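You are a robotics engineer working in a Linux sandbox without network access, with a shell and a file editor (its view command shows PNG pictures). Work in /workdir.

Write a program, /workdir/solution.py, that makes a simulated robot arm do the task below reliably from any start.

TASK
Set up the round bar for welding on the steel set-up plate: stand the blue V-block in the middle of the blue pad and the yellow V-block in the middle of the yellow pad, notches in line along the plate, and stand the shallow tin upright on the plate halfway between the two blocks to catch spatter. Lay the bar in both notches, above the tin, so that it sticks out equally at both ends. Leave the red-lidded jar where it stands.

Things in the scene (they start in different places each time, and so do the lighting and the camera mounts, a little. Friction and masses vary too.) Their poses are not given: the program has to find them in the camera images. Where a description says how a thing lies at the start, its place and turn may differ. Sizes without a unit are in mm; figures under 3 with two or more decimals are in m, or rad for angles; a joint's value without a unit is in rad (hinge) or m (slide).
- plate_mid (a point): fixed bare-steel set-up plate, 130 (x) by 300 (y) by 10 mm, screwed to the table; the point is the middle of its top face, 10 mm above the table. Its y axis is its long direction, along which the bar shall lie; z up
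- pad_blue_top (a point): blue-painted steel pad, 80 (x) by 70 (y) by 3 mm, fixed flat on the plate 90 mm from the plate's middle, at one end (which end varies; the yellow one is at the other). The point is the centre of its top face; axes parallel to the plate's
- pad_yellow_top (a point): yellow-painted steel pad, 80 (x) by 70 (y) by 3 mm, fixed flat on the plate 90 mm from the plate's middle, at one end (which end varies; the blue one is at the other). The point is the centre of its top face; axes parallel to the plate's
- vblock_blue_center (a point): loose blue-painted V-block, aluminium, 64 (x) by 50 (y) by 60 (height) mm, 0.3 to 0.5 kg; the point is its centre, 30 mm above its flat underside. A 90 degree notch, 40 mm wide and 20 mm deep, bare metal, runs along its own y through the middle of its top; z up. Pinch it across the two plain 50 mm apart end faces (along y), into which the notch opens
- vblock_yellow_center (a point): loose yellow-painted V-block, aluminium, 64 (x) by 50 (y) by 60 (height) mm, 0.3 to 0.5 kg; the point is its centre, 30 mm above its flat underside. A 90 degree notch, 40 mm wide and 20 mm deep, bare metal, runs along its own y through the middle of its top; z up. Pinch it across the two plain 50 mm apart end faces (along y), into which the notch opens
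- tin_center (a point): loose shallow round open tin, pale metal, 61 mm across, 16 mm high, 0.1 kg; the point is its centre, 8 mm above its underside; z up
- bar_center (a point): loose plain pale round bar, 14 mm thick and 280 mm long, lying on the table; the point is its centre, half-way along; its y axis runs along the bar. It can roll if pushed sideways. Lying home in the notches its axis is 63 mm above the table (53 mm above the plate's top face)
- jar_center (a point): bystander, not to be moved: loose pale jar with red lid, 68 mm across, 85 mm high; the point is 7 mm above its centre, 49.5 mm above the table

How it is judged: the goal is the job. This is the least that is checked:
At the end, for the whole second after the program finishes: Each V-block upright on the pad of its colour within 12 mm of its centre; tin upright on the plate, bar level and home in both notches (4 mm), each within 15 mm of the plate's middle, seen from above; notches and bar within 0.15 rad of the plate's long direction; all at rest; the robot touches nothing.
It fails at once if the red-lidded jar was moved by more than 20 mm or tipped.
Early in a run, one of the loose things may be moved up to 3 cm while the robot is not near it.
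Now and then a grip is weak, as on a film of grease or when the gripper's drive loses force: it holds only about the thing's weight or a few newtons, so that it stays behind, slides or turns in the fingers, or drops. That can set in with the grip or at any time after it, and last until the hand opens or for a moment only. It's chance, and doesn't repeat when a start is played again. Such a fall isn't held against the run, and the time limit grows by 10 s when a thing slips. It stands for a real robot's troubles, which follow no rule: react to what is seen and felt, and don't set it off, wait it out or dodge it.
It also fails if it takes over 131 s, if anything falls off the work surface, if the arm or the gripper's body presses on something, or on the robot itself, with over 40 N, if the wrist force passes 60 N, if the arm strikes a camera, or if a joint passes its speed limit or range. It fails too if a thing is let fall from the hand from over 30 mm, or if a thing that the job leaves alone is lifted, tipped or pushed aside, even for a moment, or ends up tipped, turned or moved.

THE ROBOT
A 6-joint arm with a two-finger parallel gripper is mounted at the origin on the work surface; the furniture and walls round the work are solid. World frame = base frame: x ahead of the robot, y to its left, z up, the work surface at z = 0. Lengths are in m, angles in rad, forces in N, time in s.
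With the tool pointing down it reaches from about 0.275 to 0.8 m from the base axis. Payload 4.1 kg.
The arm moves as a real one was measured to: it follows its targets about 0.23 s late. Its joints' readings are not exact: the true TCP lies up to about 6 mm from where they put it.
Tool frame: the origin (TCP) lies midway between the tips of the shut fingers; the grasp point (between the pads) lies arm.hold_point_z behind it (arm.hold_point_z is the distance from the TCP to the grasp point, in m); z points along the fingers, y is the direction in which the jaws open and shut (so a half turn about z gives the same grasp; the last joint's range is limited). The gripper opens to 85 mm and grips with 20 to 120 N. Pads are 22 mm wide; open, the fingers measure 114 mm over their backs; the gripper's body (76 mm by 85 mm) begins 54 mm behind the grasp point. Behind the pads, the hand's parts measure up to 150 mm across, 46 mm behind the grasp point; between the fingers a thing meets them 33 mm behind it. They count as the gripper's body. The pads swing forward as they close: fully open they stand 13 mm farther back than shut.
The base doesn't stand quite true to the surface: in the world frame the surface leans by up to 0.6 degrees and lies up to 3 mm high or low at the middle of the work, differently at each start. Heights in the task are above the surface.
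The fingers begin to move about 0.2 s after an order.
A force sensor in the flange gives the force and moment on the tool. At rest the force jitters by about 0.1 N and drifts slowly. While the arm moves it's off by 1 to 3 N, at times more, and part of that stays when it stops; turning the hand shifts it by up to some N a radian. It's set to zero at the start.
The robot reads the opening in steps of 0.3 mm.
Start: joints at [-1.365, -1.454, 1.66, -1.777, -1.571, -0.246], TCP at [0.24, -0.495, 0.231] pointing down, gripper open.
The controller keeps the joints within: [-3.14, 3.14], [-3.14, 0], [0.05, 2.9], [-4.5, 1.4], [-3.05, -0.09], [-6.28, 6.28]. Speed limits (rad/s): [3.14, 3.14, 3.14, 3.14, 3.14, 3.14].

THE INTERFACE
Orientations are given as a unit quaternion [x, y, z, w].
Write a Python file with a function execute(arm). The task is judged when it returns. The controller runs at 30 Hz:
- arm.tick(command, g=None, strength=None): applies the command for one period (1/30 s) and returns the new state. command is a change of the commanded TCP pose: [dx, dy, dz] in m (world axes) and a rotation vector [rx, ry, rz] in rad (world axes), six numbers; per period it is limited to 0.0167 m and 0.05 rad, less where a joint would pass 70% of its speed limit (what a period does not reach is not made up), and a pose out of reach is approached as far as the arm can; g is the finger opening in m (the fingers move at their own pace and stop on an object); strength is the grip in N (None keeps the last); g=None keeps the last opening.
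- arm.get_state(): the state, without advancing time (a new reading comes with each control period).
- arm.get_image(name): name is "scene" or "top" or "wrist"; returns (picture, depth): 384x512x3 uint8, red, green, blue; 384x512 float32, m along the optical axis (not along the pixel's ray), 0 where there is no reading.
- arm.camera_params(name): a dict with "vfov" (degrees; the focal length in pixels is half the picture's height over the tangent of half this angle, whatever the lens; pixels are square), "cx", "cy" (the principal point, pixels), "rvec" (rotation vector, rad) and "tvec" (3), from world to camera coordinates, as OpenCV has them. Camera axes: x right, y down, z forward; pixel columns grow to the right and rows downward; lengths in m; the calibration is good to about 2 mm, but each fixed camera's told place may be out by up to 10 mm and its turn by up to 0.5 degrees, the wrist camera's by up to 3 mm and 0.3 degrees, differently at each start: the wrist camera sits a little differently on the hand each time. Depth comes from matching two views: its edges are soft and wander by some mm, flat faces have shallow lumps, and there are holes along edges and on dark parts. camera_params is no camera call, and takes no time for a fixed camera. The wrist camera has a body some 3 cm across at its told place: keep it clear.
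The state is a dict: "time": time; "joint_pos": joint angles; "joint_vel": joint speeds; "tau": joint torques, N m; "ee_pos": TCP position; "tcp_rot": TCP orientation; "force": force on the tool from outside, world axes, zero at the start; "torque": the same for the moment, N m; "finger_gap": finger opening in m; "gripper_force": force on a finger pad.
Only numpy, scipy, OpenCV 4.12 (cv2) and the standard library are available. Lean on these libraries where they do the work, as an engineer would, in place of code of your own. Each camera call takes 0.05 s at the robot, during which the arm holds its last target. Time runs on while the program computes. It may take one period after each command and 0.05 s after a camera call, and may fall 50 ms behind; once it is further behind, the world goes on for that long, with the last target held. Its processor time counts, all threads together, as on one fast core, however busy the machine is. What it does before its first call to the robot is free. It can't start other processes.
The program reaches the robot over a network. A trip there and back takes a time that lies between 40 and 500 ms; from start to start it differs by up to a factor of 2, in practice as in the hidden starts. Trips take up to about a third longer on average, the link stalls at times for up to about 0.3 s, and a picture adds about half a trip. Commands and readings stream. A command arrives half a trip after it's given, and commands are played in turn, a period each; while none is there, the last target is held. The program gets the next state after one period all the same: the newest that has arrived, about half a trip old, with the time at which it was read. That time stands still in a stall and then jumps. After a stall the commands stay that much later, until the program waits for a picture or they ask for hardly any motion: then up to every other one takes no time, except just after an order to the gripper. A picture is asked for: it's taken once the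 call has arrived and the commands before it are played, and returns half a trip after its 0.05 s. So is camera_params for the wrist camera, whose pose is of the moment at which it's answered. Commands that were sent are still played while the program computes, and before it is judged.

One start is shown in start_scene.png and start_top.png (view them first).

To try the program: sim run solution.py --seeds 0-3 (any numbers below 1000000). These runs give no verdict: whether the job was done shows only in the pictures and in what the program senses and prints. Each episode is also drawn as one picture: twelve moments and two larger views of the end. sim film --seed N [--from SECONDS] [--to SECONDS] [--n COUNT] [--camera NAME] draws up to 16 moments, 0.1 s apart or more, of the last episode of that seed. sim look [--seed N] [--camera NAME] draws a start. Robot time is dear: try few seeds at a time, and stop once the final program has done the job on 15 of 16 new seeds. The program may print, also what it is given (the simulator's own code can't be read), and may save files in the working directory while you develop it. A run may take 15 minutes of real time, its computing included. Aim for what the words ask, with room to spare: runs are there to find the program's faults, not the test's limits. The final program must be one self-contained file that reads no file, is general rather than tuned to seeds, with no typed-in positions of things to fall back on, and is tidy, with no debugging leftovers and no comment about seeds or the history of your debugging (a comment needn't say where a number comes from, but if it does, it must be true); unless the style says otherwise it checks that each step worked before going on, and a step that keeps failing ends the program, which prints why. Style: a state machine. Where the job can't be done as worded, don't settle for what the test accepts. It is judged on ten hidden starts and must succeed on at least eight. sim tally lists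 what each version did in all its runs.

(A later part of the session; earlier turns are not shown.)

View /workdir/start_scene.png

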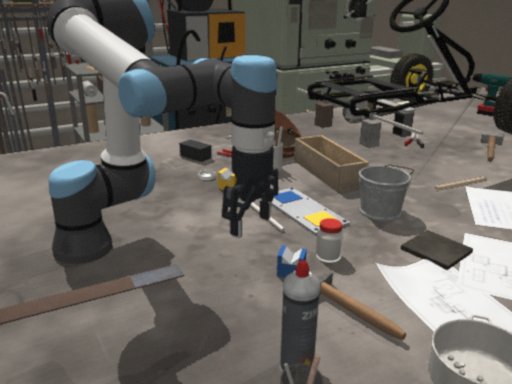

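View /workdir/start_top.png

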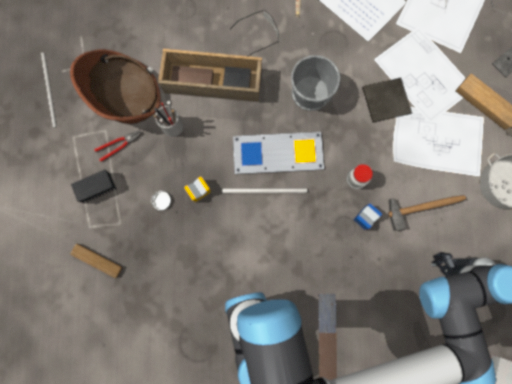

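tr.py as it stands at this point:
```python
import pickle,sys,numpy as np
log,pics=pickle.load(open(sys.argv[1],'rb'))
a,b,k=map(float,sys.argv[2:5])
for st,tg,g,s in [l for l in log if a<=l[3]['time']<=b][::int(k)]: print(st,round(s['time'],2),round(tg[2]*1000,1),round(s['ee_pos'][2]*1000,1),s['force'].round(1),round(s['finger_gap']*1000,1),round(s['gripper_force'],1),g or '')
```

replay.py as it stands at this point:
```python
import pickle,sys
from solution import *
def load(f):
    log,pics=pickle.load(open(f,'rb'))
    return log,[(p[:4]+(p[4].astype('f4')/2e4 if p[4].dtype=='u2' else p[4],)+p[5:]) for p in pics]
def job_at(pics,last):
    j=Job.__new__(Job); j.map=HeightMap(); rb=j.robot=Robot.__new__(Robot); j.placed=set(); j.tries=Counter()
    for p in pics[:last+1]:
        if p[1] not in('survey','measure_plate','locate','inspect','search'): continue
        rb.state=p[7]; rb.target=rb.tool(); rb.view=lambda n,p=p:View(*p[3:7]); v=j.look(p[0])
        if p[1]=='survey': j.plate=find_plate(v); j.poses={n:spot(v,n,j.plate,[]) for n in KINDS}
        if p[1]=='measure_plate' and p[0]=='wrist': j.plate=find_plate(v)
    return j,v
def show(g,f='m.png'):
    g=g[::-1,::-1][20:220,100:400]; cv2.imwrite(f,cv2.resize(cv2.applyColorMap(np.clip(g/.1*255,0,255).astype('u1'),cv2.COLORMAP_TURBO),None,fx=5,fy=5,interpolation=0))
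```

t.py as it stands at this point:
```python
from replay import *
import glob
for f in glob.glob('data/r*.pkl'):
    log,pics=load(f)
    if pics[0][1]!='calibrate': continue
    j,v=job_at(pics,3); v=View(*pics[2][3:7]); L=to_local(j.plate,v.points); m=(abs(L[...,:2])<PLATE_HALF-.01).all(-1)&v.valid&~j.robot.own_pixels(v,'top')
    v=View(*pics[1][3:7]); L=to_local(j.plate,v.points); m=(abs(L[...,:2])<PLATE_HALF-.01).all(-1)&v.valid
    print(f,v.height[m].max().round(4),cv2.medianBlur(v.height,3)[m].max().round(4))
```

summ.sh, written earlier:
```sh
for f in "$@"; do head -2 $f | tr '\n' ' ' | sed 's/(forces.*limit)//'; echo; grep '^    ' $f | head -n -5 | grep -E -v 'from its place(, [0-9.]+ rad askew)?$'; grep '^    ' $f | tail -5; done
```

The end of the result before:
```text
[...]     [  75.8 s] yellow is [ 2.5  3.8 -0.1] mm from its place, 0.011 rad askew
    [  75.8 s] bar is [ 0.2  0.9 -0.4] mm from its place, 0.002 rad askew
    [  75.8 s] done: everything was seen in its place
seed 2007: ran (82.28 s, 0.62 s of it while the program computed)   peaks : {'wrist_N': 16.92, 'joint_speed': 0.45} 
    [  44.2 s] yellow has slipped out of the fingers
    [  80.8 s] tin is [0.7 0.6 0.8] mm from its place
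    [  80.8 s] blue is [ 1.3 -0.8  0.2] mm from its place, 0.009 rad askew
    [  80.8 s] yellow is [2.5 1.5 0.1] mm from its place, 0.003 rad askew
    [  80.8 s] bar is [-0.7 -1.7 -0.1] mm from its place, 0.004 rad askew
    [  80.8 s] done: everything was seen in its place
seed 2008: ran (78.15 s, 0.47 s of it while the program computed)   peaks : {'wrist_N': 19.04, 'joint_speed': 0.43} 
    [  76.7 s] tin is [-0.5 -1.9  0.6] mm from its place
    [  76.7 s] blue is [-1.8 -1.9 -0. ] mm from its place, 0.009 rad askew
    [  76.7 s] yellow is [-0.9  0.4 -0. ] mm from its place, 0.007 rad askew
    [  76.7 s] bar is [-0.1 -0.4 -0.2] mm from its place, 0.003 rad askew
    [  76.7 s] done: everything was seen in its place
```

```bash
cd /workdir; for b in 8 12; do for k in 1 2 3 4; do s=$((2000+b+k)); sim run solution.py --seeds $s > f$s.txt & done; wait; done; sh summ.sh f2009.txt f201[0-6].txt; python3 -c "
import cv2,numpy as np,glob
t=[]
for s in range(2001,2017):
    im=cv2.imread(glob.glob(f'pics/film_*_{s}.png')[0]); t.append(np.hstack([cv2.resize(im[720:940,70:530],(300,143)),cv2.resize(im[790:1000,690:1090],(272,143))]))
cv2.imwrite('m.png',cv2.resize(np.vstack([np.hstack(t[i:i+2]) for i in range(0,16,2)]),None,fx=1.5,fy=1.5))"
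```

View /workdir/m.png

```text
seed 2009: ran (81.61 s, 0.36 s of it while the program computed)   peaks : {'wrist_N': 17.79, 'joint_speed': 0.48} 
    [  26.1 s] blue has shifted in the fingers: setting it down
    [  80.2 s] tin is [-1.3 -1.3  0.8] mm from its place
    [  80.2 s] blue is [-2.6 -2.1 -0.3] mm from its place, 0.016 rad askew
    [  80.2 s] yellow is [-1.7  0.5  0.2] mm from its place, 0.008 rad askew
    [  80.2 s] bar is [-0.3  0.1 -0.2] mm from its place, 0.008 rad askew
    [  80.2 s] done: everything was seen in its place
seed 2010: ran (75.38 s, 0.47 s of it while the program computed)   peaks : {'wrist_N': 17.53, 'joint_speed': 0.48} 
    [  73.9 s] tin is [-1.8 -0.1  0.4] mm from its place
    [  73.9 s] blue is [-0.  -1.5 -0.4] mm from its place, 0.014 rad askew
    [  73.9 s] yellow is [1.8 1.2 0.6] mm from its place, 0.005 rad askew
    [  73.9 s] bar is [ 0.2 -0.2 -0.1] mm from its place, 0.005 rad askew
    [  73.9 s] done: everything was seen in its place
seed 2011: ran (74.73 s, 0.34 s of it while the program computed)   peaks : {'wrist_N': 16.94, 'joint_speed': 0.48} 
    [  73.3 s] tin is [0.7 0.8 0.8] mm from its place
    [  73.3 s] blue is [-0.8 -0.   0.2] mm from its place, 0.011 rad askew
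    [  73.3 s] yellow is [1.1 1.2 0. ] mm from its place, 0.014 rad askew
    [  73.3 s] bar is [ 0.3  0.  -0.1] mm from its place, 0.001 rad askew
    [  73.3 s] done: everything was seen in its place
seed 2012: ran (72.31 s, 0.32 s of it while the program computed)   peaks : {'wrist_N': 14.24, 'joint_speed': 0.48} 
    [  70.9 s] tin is [-0.2 -1.9  0.5] mm from its place
    [  70.9 s] blue is [-2.7 -3.4 -0.2] mm from its place, 0.003 rad askew
    [  70.9 s] yellow is [-2.4 -0.9 -0.1] mm from its place, 0.012 rad askew
    [  70.9 s] bar is [-0.2  0.9 -0.3] mm from its place, 0.004 rad askew
    [  70.9 s] done: everything was seen in its place
seed 2013: ran (92.17 s, 0.65 s of it while the program computed)   peaks : {'wrist_N': 21.08, 'joint_speed': 0.55} 
    [  73.6 s] blue is [-8.5 -0.8 -0.1] mm from its place, 0.021 rad askew: not good enough
    [  74.2 s] tin is [-1.1  0.1  0.7] mm from its place
    [  74.2 s] blue is [-8.4 -0.5 -0.1] mm from its place, 0.027 rad askew: not good enough
    [  74.2 s] yellow is [-3.2  1.3 -0. ] mm from its place, 0.032 rad askew
    [  90.8 s] giving up in state 'approach': no time is left to take the bar off, put the rest right and lay it again
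seed 2014: ran (89.66 s, 0.07 s of it while the program computed)   peaks : {'wrist_N': 58.18, 'joint_speed': 0.26} 
    [  12.8 s] tin has shifted in the fingers: setting it down
    [  26.0 s] tin has shifted in the fingers: setting it down
    [  40.5 s] tin has shifted in the fingers: setting it down
    [  53.5 s] tin has shifted in the fingers: setting it down
    [  67.0 s] tin has shifted in the fingers: setting it down
    [  80.6 s] tin has shifted in the fingers: setting it down
    [  88.3 s] giving up in state 'approach': 6 tries to place the tin have failed
seed 2015: ran (77.12 s, 0.75 s of it while the program computed)   peaks : {'wrist_N': 23.67, 'joint_speed': 0.57} 
    [  75.7 s] tin is [ 0.9 -0.6  0.3] mm from its place
    [  75.7 s] blue is [ 2.5 -1.3 -0.8] mm from its place, 0.012 rad askew
    [  75.7 s] yellow is [3.4 0.1 0.5] mm from its place, 0.012 rad askew
    [  75.7 s] bar is [ 0.2  0.4 -0.4] mm from its place, 0.005 rad askew
    [  75.7 s] done: everything was seen in its place
seed 2016: ran (73.19 s, 0.29 s of it while the program computed)   peaks : {'wrist_N': 19.35, 'joint_speed': 0.49} 
    [  71.8 s] tin is [-0.3 -1.5  0.7] mm from its place
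    [  71.8 s] blue is [-4.1 -2.6  0. ] mm from its place, 0.014 rad askew
    [  71.8 s] yellow is [-1.3 -0.4  0.1] mm from its place, 0.007 rad askew
    [  71.8 s] bar is [ 0.   0.2 -0.1] mm from its place, 0.005 rad askew
    [  71.8 s] done: everything was seen in its place
```

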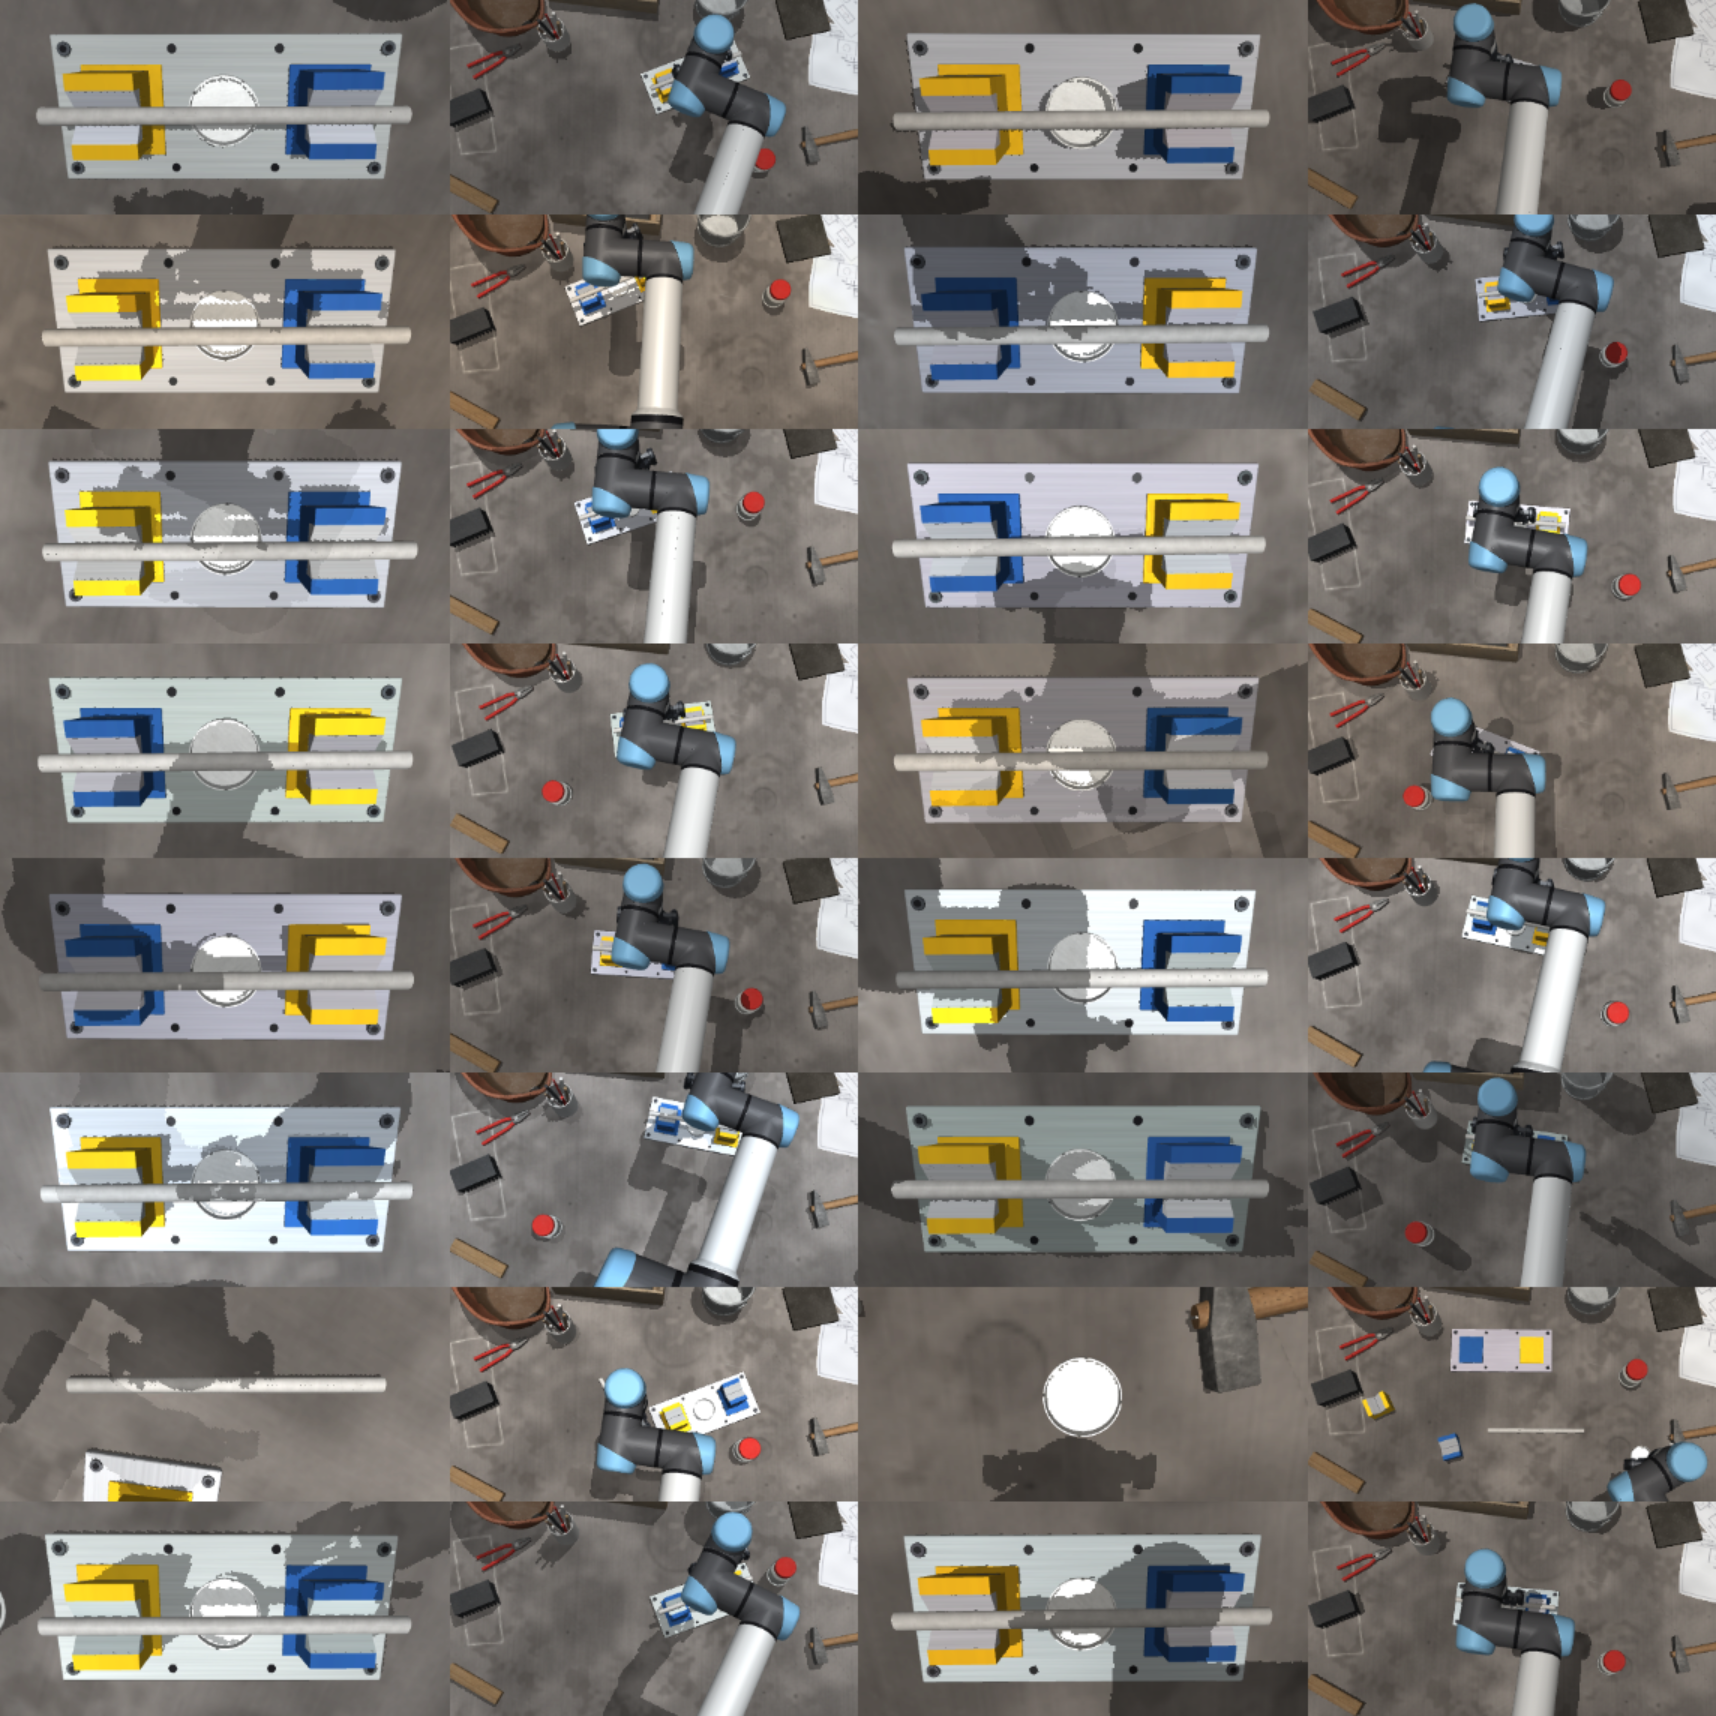

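```bash
cd /workdir; cat f2013.txt; rm data/r5*.pkl.none 2>/dev/null; (cat solution.py tail.py; echo "MAX_TRIES=2") > dev.py; sim run dev.py --seeds 2014 > a.txt & (cat solution.py tail.py; echo "TIME_LIMIT=100") > devA.py;  sim run devA.py --seeds 2013 > b.txt; wait; cat a.txt b.txt
```

```text
seed 2013: ran (92.17 s, 0.65 s of it while the program computed)
  peaks (forces smoothed over 0.04 s; joint_speed as a share of its limit): {'wrist_N': 21.08, 'joint_speed': 0.55}
  printed:
    [  19.8 s] tin is [-1.1 -0.1  0.7] mm from its place
    [  34.2 s] blue is [-2.1  0.6 -0.1] mm from its place, 0.009 rad askew
    [  51.8 s] yellow is [-1.  -0.2  0.1] mm from its place, 0.015 rad askew
    [  53.4 s] tin is [-1.1  0.1  0.6] mm from its place
    [  53.4 s] blue is [-4.4 -0.5 -0. ] mm from its place, 0.005 rad askew
    [  53.4 s] yellow is [0.1 0.8 0.1] mm from its place, 0.015 rad askew
    [  72.8 s] bar is [-3.7 -0.5 -0.3] mm from its place, 0.008 rad askew
    [  73.6 s] tin is [-1.1  0.   0.5] mm from its place
    [  73.6 s] blue is [-8.5 -0.8 -0.1] mm from its place, 0.021 rad askew: not good enough
    [  74.2 s] tin is [-1.1  0.1  0.7] mm from its place
    [  74.2 s] blue is [-8.4 -0.5 -0.1] mm from its place, 0.027 rad askew: not good enough
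    [  74.2 s] yellow is [-3.2  1.3 -0. ] mm from its place, 0.032 rad askew
    [  90.8 s] giving up in state 'approach': no time is left to take the bar off, put the rest right and lay it again
seed 2013 drawn, picture: /workdir/pics/film_38_2013.png
1 run
seed 2014: ran (35.23 s, 0.23 s of it while the program computed)
  peaks (forces smoothed over 0.04 s; joint_speed as a share of its limit): {'wrist_N': 54.5, 'joint_speed': 0.26}
  printed:
        tin at [ 0.386 -0.355  0.004] cost 0.0 open 0.085 lean 0.0 gap 0.0646 gf 22.3 dz 0.0
        carry z 0.039
    [  12.7 s] tin has shifted in the fingers: setting it down
        lowered dz 2.3 shift inf
        tin at [ 0.386 -0.355  0.004] cost 0.0 open 0.085 lean 0.0 gap 0.0643 gf 22.3 dz 0.0
        carry z 0.039
    [  25.5 s] tin has shifted in the fingers: setting it down
        lowered dz 2.2 shift inf
    [  33.8 s] FAIL approach: 2 tries to place the tin have failed
    calibrate@0.0 survey@0.3 measure_plate@0.5 choose@4.2 locate@4.2 approach@7.2 grip@8.8 lift@11.8 slipped@12.1 lower@12.7 release@17.2 withdraw@17.7 locate@18.3 approach@20.0 grip@21.7 lift@24.5 slipped@24.8 lower@25.5 release@31.0 withdraw@31.5 locate@32.1 approach@33.8
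    data/r530087.pkl
seed 2014 drawn, picture: /workdir/pics/film_41_2014.png
1 run
seed 2013: ran (75.15 s, 0.42 s of it while the program computed)
  peaks (forces smoothed over 0.04 s; joint_speed as a share of its limit): {'wrist_N': 21.54, 'joint_speed': 0.55}
  printed:
        tin at [0.48  0.416 0.011] cost 0.0 open 0.085 lean 0.0 gap 0.0592 gf 26.6 dz 0.0
        carry z 0.036
        lowered dz 0.7 shift 1.3
    [  19.6 s] tin is [-1.  -0.1  0.5] mm from its place
        blue at [ 0.594 -0.41   0.035] cost 1.05 open 0.078 lean 0.35 gap 0.0496 gf 28.9 dz 0.0
        carry z 0.045
        lowered dz -1.7 shift 1.3
    [  33.9 s] blue is [-1.9  0.1 -0.1] mm from its place, 0.008 rad askew
        yellow at [0.572 0.361 0.032] cost 0.0 open 0.078 lean 0.0 gap 0.0496 gf 31.6 dz 0.0
        carry z 0.045
        lowered dz -0.4 shift 1.3
    [  51.7 s] yellow is [-1.2 -0.4  0.1] mm from its place, 0.009 rad askew
    [  53.2 s] tin is [-1.2 -0.1  0.6] mm from its place
    [  53.2 s] blue is [-3.7 -0.6  0.1] mm from its place, 0.006 rad askew
    [  53.2 s] yellow is [-0.1  1.2  0.1] mm from its place, 0.013 rad askew
        bar at [0.498 0.098 0.01 ] cost 0.0 open 0.04 lean 0.0 gap 0.013 gf 37.0 dz 0.0
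        carry z 0.094
        lowered dz 0.5 shift 1.3
    [  72.7 s] bar is [-3.2 -0.9 -0.1] mm from its place, 0.006 rad askew
    [  73.6 s] tin is [-1.2  0.1  0.7] mm from its place
    [  73.6 s] blue is [-7.5 -0.9 -0. ] mm from its place, 0.015 rad askew
    [  73.6 s] yellow is [-3.4  1.2  0.1] mm from its place, 0.032 rad askew
    [  73.6 s] bar is [-0.6 -0.6 -0.3] mm from its place, 0.001 rad askew
    [  73.6 s] done
    calibrate@0.0 survey@0.2 measure_plate@0.4 choose@3.2 locate@3.2 approach@6.1 grip@7.6 lift@10.4 carry@11.1 lower@15.0 release@17.0 withdraw@17.4 locate@18.1 choose@19.6 locate@19.6 approach@21.6 grip@23.0 lift@26.2 carry@27.1 lower@29.2 release@31.4 withdraw@31.8 locate@32.5 choose@33.9 locate@33.9 approach@36.9 grip@38.9 lift@42.3 carry@43.2 lower@46.9 release@49.0 withdraw@49.4 locate@50.1 inspect@51.7 choose@53.2 locate@53.2 approach@55.8 grip@58.1 lift@60.7 carry@62.0 turn_bar@64.6 lower@66.5 release@68.7 withdraw@69.1 locate@69.8 inspect@72.7 choose@73.6
    data/r549426.pkl
seed 2013 drawn, picture: /workdir/pics/film_40_2013.png
1 run
```

```bash
cd /workdir; python3 tr.py data/r530087.pkl 9.6 12.8 2; cat > t.py <<'E'
from replay import *
log,pics=load('data/r530087.pkl')
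for i,p in enumerate(pics[:9]):
    if p[0]=='wrist':
        v=View(*p[3:7]); s=p[7]; tool=pose(Rotation.from_quat(s['tcp_rot']).as_matrix(),s['ee_pos']); print(i,p[1],v.table.round(4),'tcp h',v.height_of(s['ee_pos']).round(4),(np.linalg.inv(tool)@p[6])[:3,3].round(4))
        if p[1] in('locate','approach'): a=measure_tin(v,np.array([.386,-.355])); print(a[:3,3],v.height_of(a[:3,3]),a[:3,2]); m=v.within(a[:3,3],.02); print(v.valid[m].mean(),np.percentile(v.height[m&v.valid],[5,50,95]))
import glob
for f in glob.glob('data/r*.pkl'):
    log,pics=load(f); p=pics[0]
    if p[1]!='calibrate': continue
    v=View(*p[3:7]); s=p[7]; tool=pose(Rotation.from_quat(s['tcp_rot']).as_matrix(),s['ee_pos']); o=finger_offset(v,tool,s['finger_gap'])
    L=to_local(tool,v.points[v.firm&(v.depth<.2)])-o; out=abs(L[:,1])-s['finger_gap']/2
    m=(out>.0015)&(out<.005)&(abs(L[:,0])<.007)&(abs(L[:,2]+.0505)<.008)
    c=[l[3]['force'][2] for l in log if l[0]=='grip' and l[3]['time']<12]
    print(f,(o*1000).round(1),m.sum(),(np.median(L[m,2])*1000).round(1),'tin grip force',round(max(c)-c[0],1),round(c[-1]-c[0],1))
E
python3 t.py
```

```text
grip 9.6 -4.2 12.6 [ 0.2 -1.7  0.9] 84.9 0.0 
grip 9.64 -4.2 9.3 [ 1.2 -1.9  1.6] 84.9 0.0 
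grip 9.72 -4.2 3.7 [ 0.4 -1.8  0.9] 84.9 0.0 
grip 9.79 -4.2 0.6 [ 1.1 -2.2  0.6] 84.9 0.0 
grip 9.79 -4.2 0.6 [ 1.1 -2.2  0.6] 84.9 0.0 
grip 9.93 -4.2 -2.6 [ 0.2 -1.8  0.8] 84.9 0.0 
grip 9.99 -4.5 -3.3 [ 0.3 -1.6  0.7] 84.9 0.0 
grip 10.05 -5.2 -3.6 [ 0.4 -2.   0.6] 84.9 0.0 
grip 10.12 -5.8 -3.9 [-0.  -2.3  0.6] 84.9 0.0 
grip 10.19 -6.5 -4.0 [ 0.2 -1.6  0.7] 84.9 0.0 
grip 10.22 -7.0 -4.2 [ 0.4 -2.   0.5] 84.9 0.0 
grip 10.3 -7.2 -4.6 [ 0.7 -1.9  1. ] 84.9 0.0 
grip 10.4 -7.6 -5.3 [ 0.7 -2.   0.5] 84.9 0.0 
grip 10.47 -8.2 -5.9 [ 0.6 -2.1  0.6] 84.9 0.0 
grip 10.53 -8.2 -6.3 [ 0.7 -1.8  0.8] 84.9 0.0 
grip 10.58 -8.2 -6.6 [ 0.6 -2.2  0.9] 84.9 0.0 
grip 10.67 -8.2 -7.2 [ 0.7 -1.9  1. ] 84.9 0.0 
grip 10.72 -8.2 -7.5 [ 0.2 -1.9  0.7] 84.9 0.0 
grip 10.8 -8.2 -7.8 [ 0.4 -1.5  0.5] 84.9 0.0 
grip 10.86 -8.2 -7.9 [ 0.5 -1.6 -0.1] 84.9 0.0 
grip 10.92 -8.2 -8.0 [ 0.5 -1.8  0. ] 84.9 0.0 
grip 10.99 -8.2 -8.1 [ 0.5 -1.7  0.5] 84.9 0.0 
grip 11.07 -8.2 -8.1 [ 0.4 -1.8  0.4] 84.9 0.0 
grip 11.12 -8.2 -8.1 [ 0.5 -1.6  0.4] 84.9 0.0 
grip 11.18 -8.2 -8.2 [ 0.3 -1.6  0.4] 78.4 0.0 
grip 11.22 -8.2 -8.2 [ 0.4 -1.8  0.4] 72.8 0.0 
grip 11.32 -8.2 -7.6 [-12.9  26.2  47. ] 65.1 23.1 
grip 11.39 -8.2 -7.5 [-13.2  26.   45.6] 64.6 22.5 
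grip 11.45 -8.2 -7.4 [-13.2  26.1  45. ] 64.6 22.3 
grip 11.52 -8.2 -7.4 [-13.1  26.   45.1] 64.6 22.3 
lift 11.82 -7.4 -7.4 [-12.9  26.3  45.2] 64.6 22.3 
lift 11.89 -2.0 -7.4 [-13.2  26.1  45.1] 64.6 22.3 
lift 11.96 6.6 -7.4 [-13.   26.2  45. ] 64.6 22.2 
lift 12.01 16.3 -7.3 [-12.1  27.5  41.3] 64.0 20.5 
slipped 12.09 25.0 -5.5 [ 2.  -2.7 -0.6] 59.5 26.3 
slipped 12.16 25.0 -2.1 [-0.5 -2.  -1.6] 59.5 26.1 
slipped 12.22 25.0 3.2 [ 0.4 -2.  -2.1] 59.5 26.1 
slipped 12.3 25.0 10.6 [ 1.  -2.3 -0.9] 59.5 26.1 
slipped 12.37 25.0 16.1 [ 0.7 -2.  -0.5] 59.5 26.1 
slipped 12.41 25.0 18.5 [ 0.1 -1.7 -0.3] 59.5 26.1 
slipped 12.48 25.0 21.4 [-0.4 -2.  -0.8] 59.5 26.1 
slipped 12.56 25.0 23.0 [ 0.3 -2.1 -0.6] 59.5 26.1 
slipped 12.62 25.0 23.8 [ 0.5 -1.7 -0.9] 59.5 26.1 
slipped 12.7 25.0 24.3 [ 0.3 -1.8 -0.8] 59.5 26.1 
lower 12.77 25.0 24.6 [ 0.3 -1.9 -1.1] 59.5 26.1 
0 calibrate [ 0.0085  0.0035 -0.0071] tcp h 0.238 [ 0.0763  0.0205 -0.1422]
3 measure_plate [ 0.0092  0.0137 -0.0075] tcp h 0.2084 [ 0.0759  0.0199 -0.1422]
5 locate [ 0.0095  0.0073 -0.0061] tcp h 0.1731 [ 0.0759  0.0199 -0.1422]
[ 0.38629264 -0.35524149  0.00353647] 0.008588930902376793 [-0.00763918 -0.01321591  0.99988348]
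0.966467958271237 [0.00122327 0.24918641 0.25881317]
6 approach [ 0.0102  0.0071 -0.0066] tcp h 0.0382 [ 0.0759  0.0199 -0.1422]
[ 0.38687817 -0.35635234  0.00328078] 0.008495806437603271 [-0.01018642 -0.00716138  0.99992247]
0.9558082439591679 [0.0011953  0.09494998 0.11794115]
7 grip [ 0.0096  0.0068 -0.0062] tcp h -0.0025 [ 0.0759  0.0199 -0.1422]
data/r549426.pkl [0. 0. 0.] 93 -49.4 tin grip force 12.8 2.8
data/r525991.pkl [2.8 0.8 0. ] 40 -49.1 tin grip force 13.9 3.1
data/r530450.pkl [2.3 2.2 0. ] 77 -50.6 tin grip force 9.4 3.9
data/r502377.pkl [-1.   0.2  0. ] 89 -50.5 tin grip force 2.8 2.8
data/r539693.pkl [-0.3  0.3  0. ] 122 -54.0 tin grip force 3.3 3.3
data/r531311.pkl [1.1 1.4 0. ] 91 -49.6 tin grip force 6.0 4.2
data/r536058.pkl [-0.2  1.   0. ] 55 -51.6 tin grip force 12.4 6.3
data/r524164.pkl [-1.1  0.5  0. ] 67 -50.6 tin grip force 15.7 2.9
data/r530087.pkl [0.4 0.6 0. ] 70 -47.3 tin grip force 48.2 44.3
data/r520972.pkl [1.1 0.4 0. ] 140 -52.7 tin grip force 5.1 3.0
data/r517138.pkl [1.  0.3 0. ] 132 -53.0 tin grip force 9.4 6.3
```

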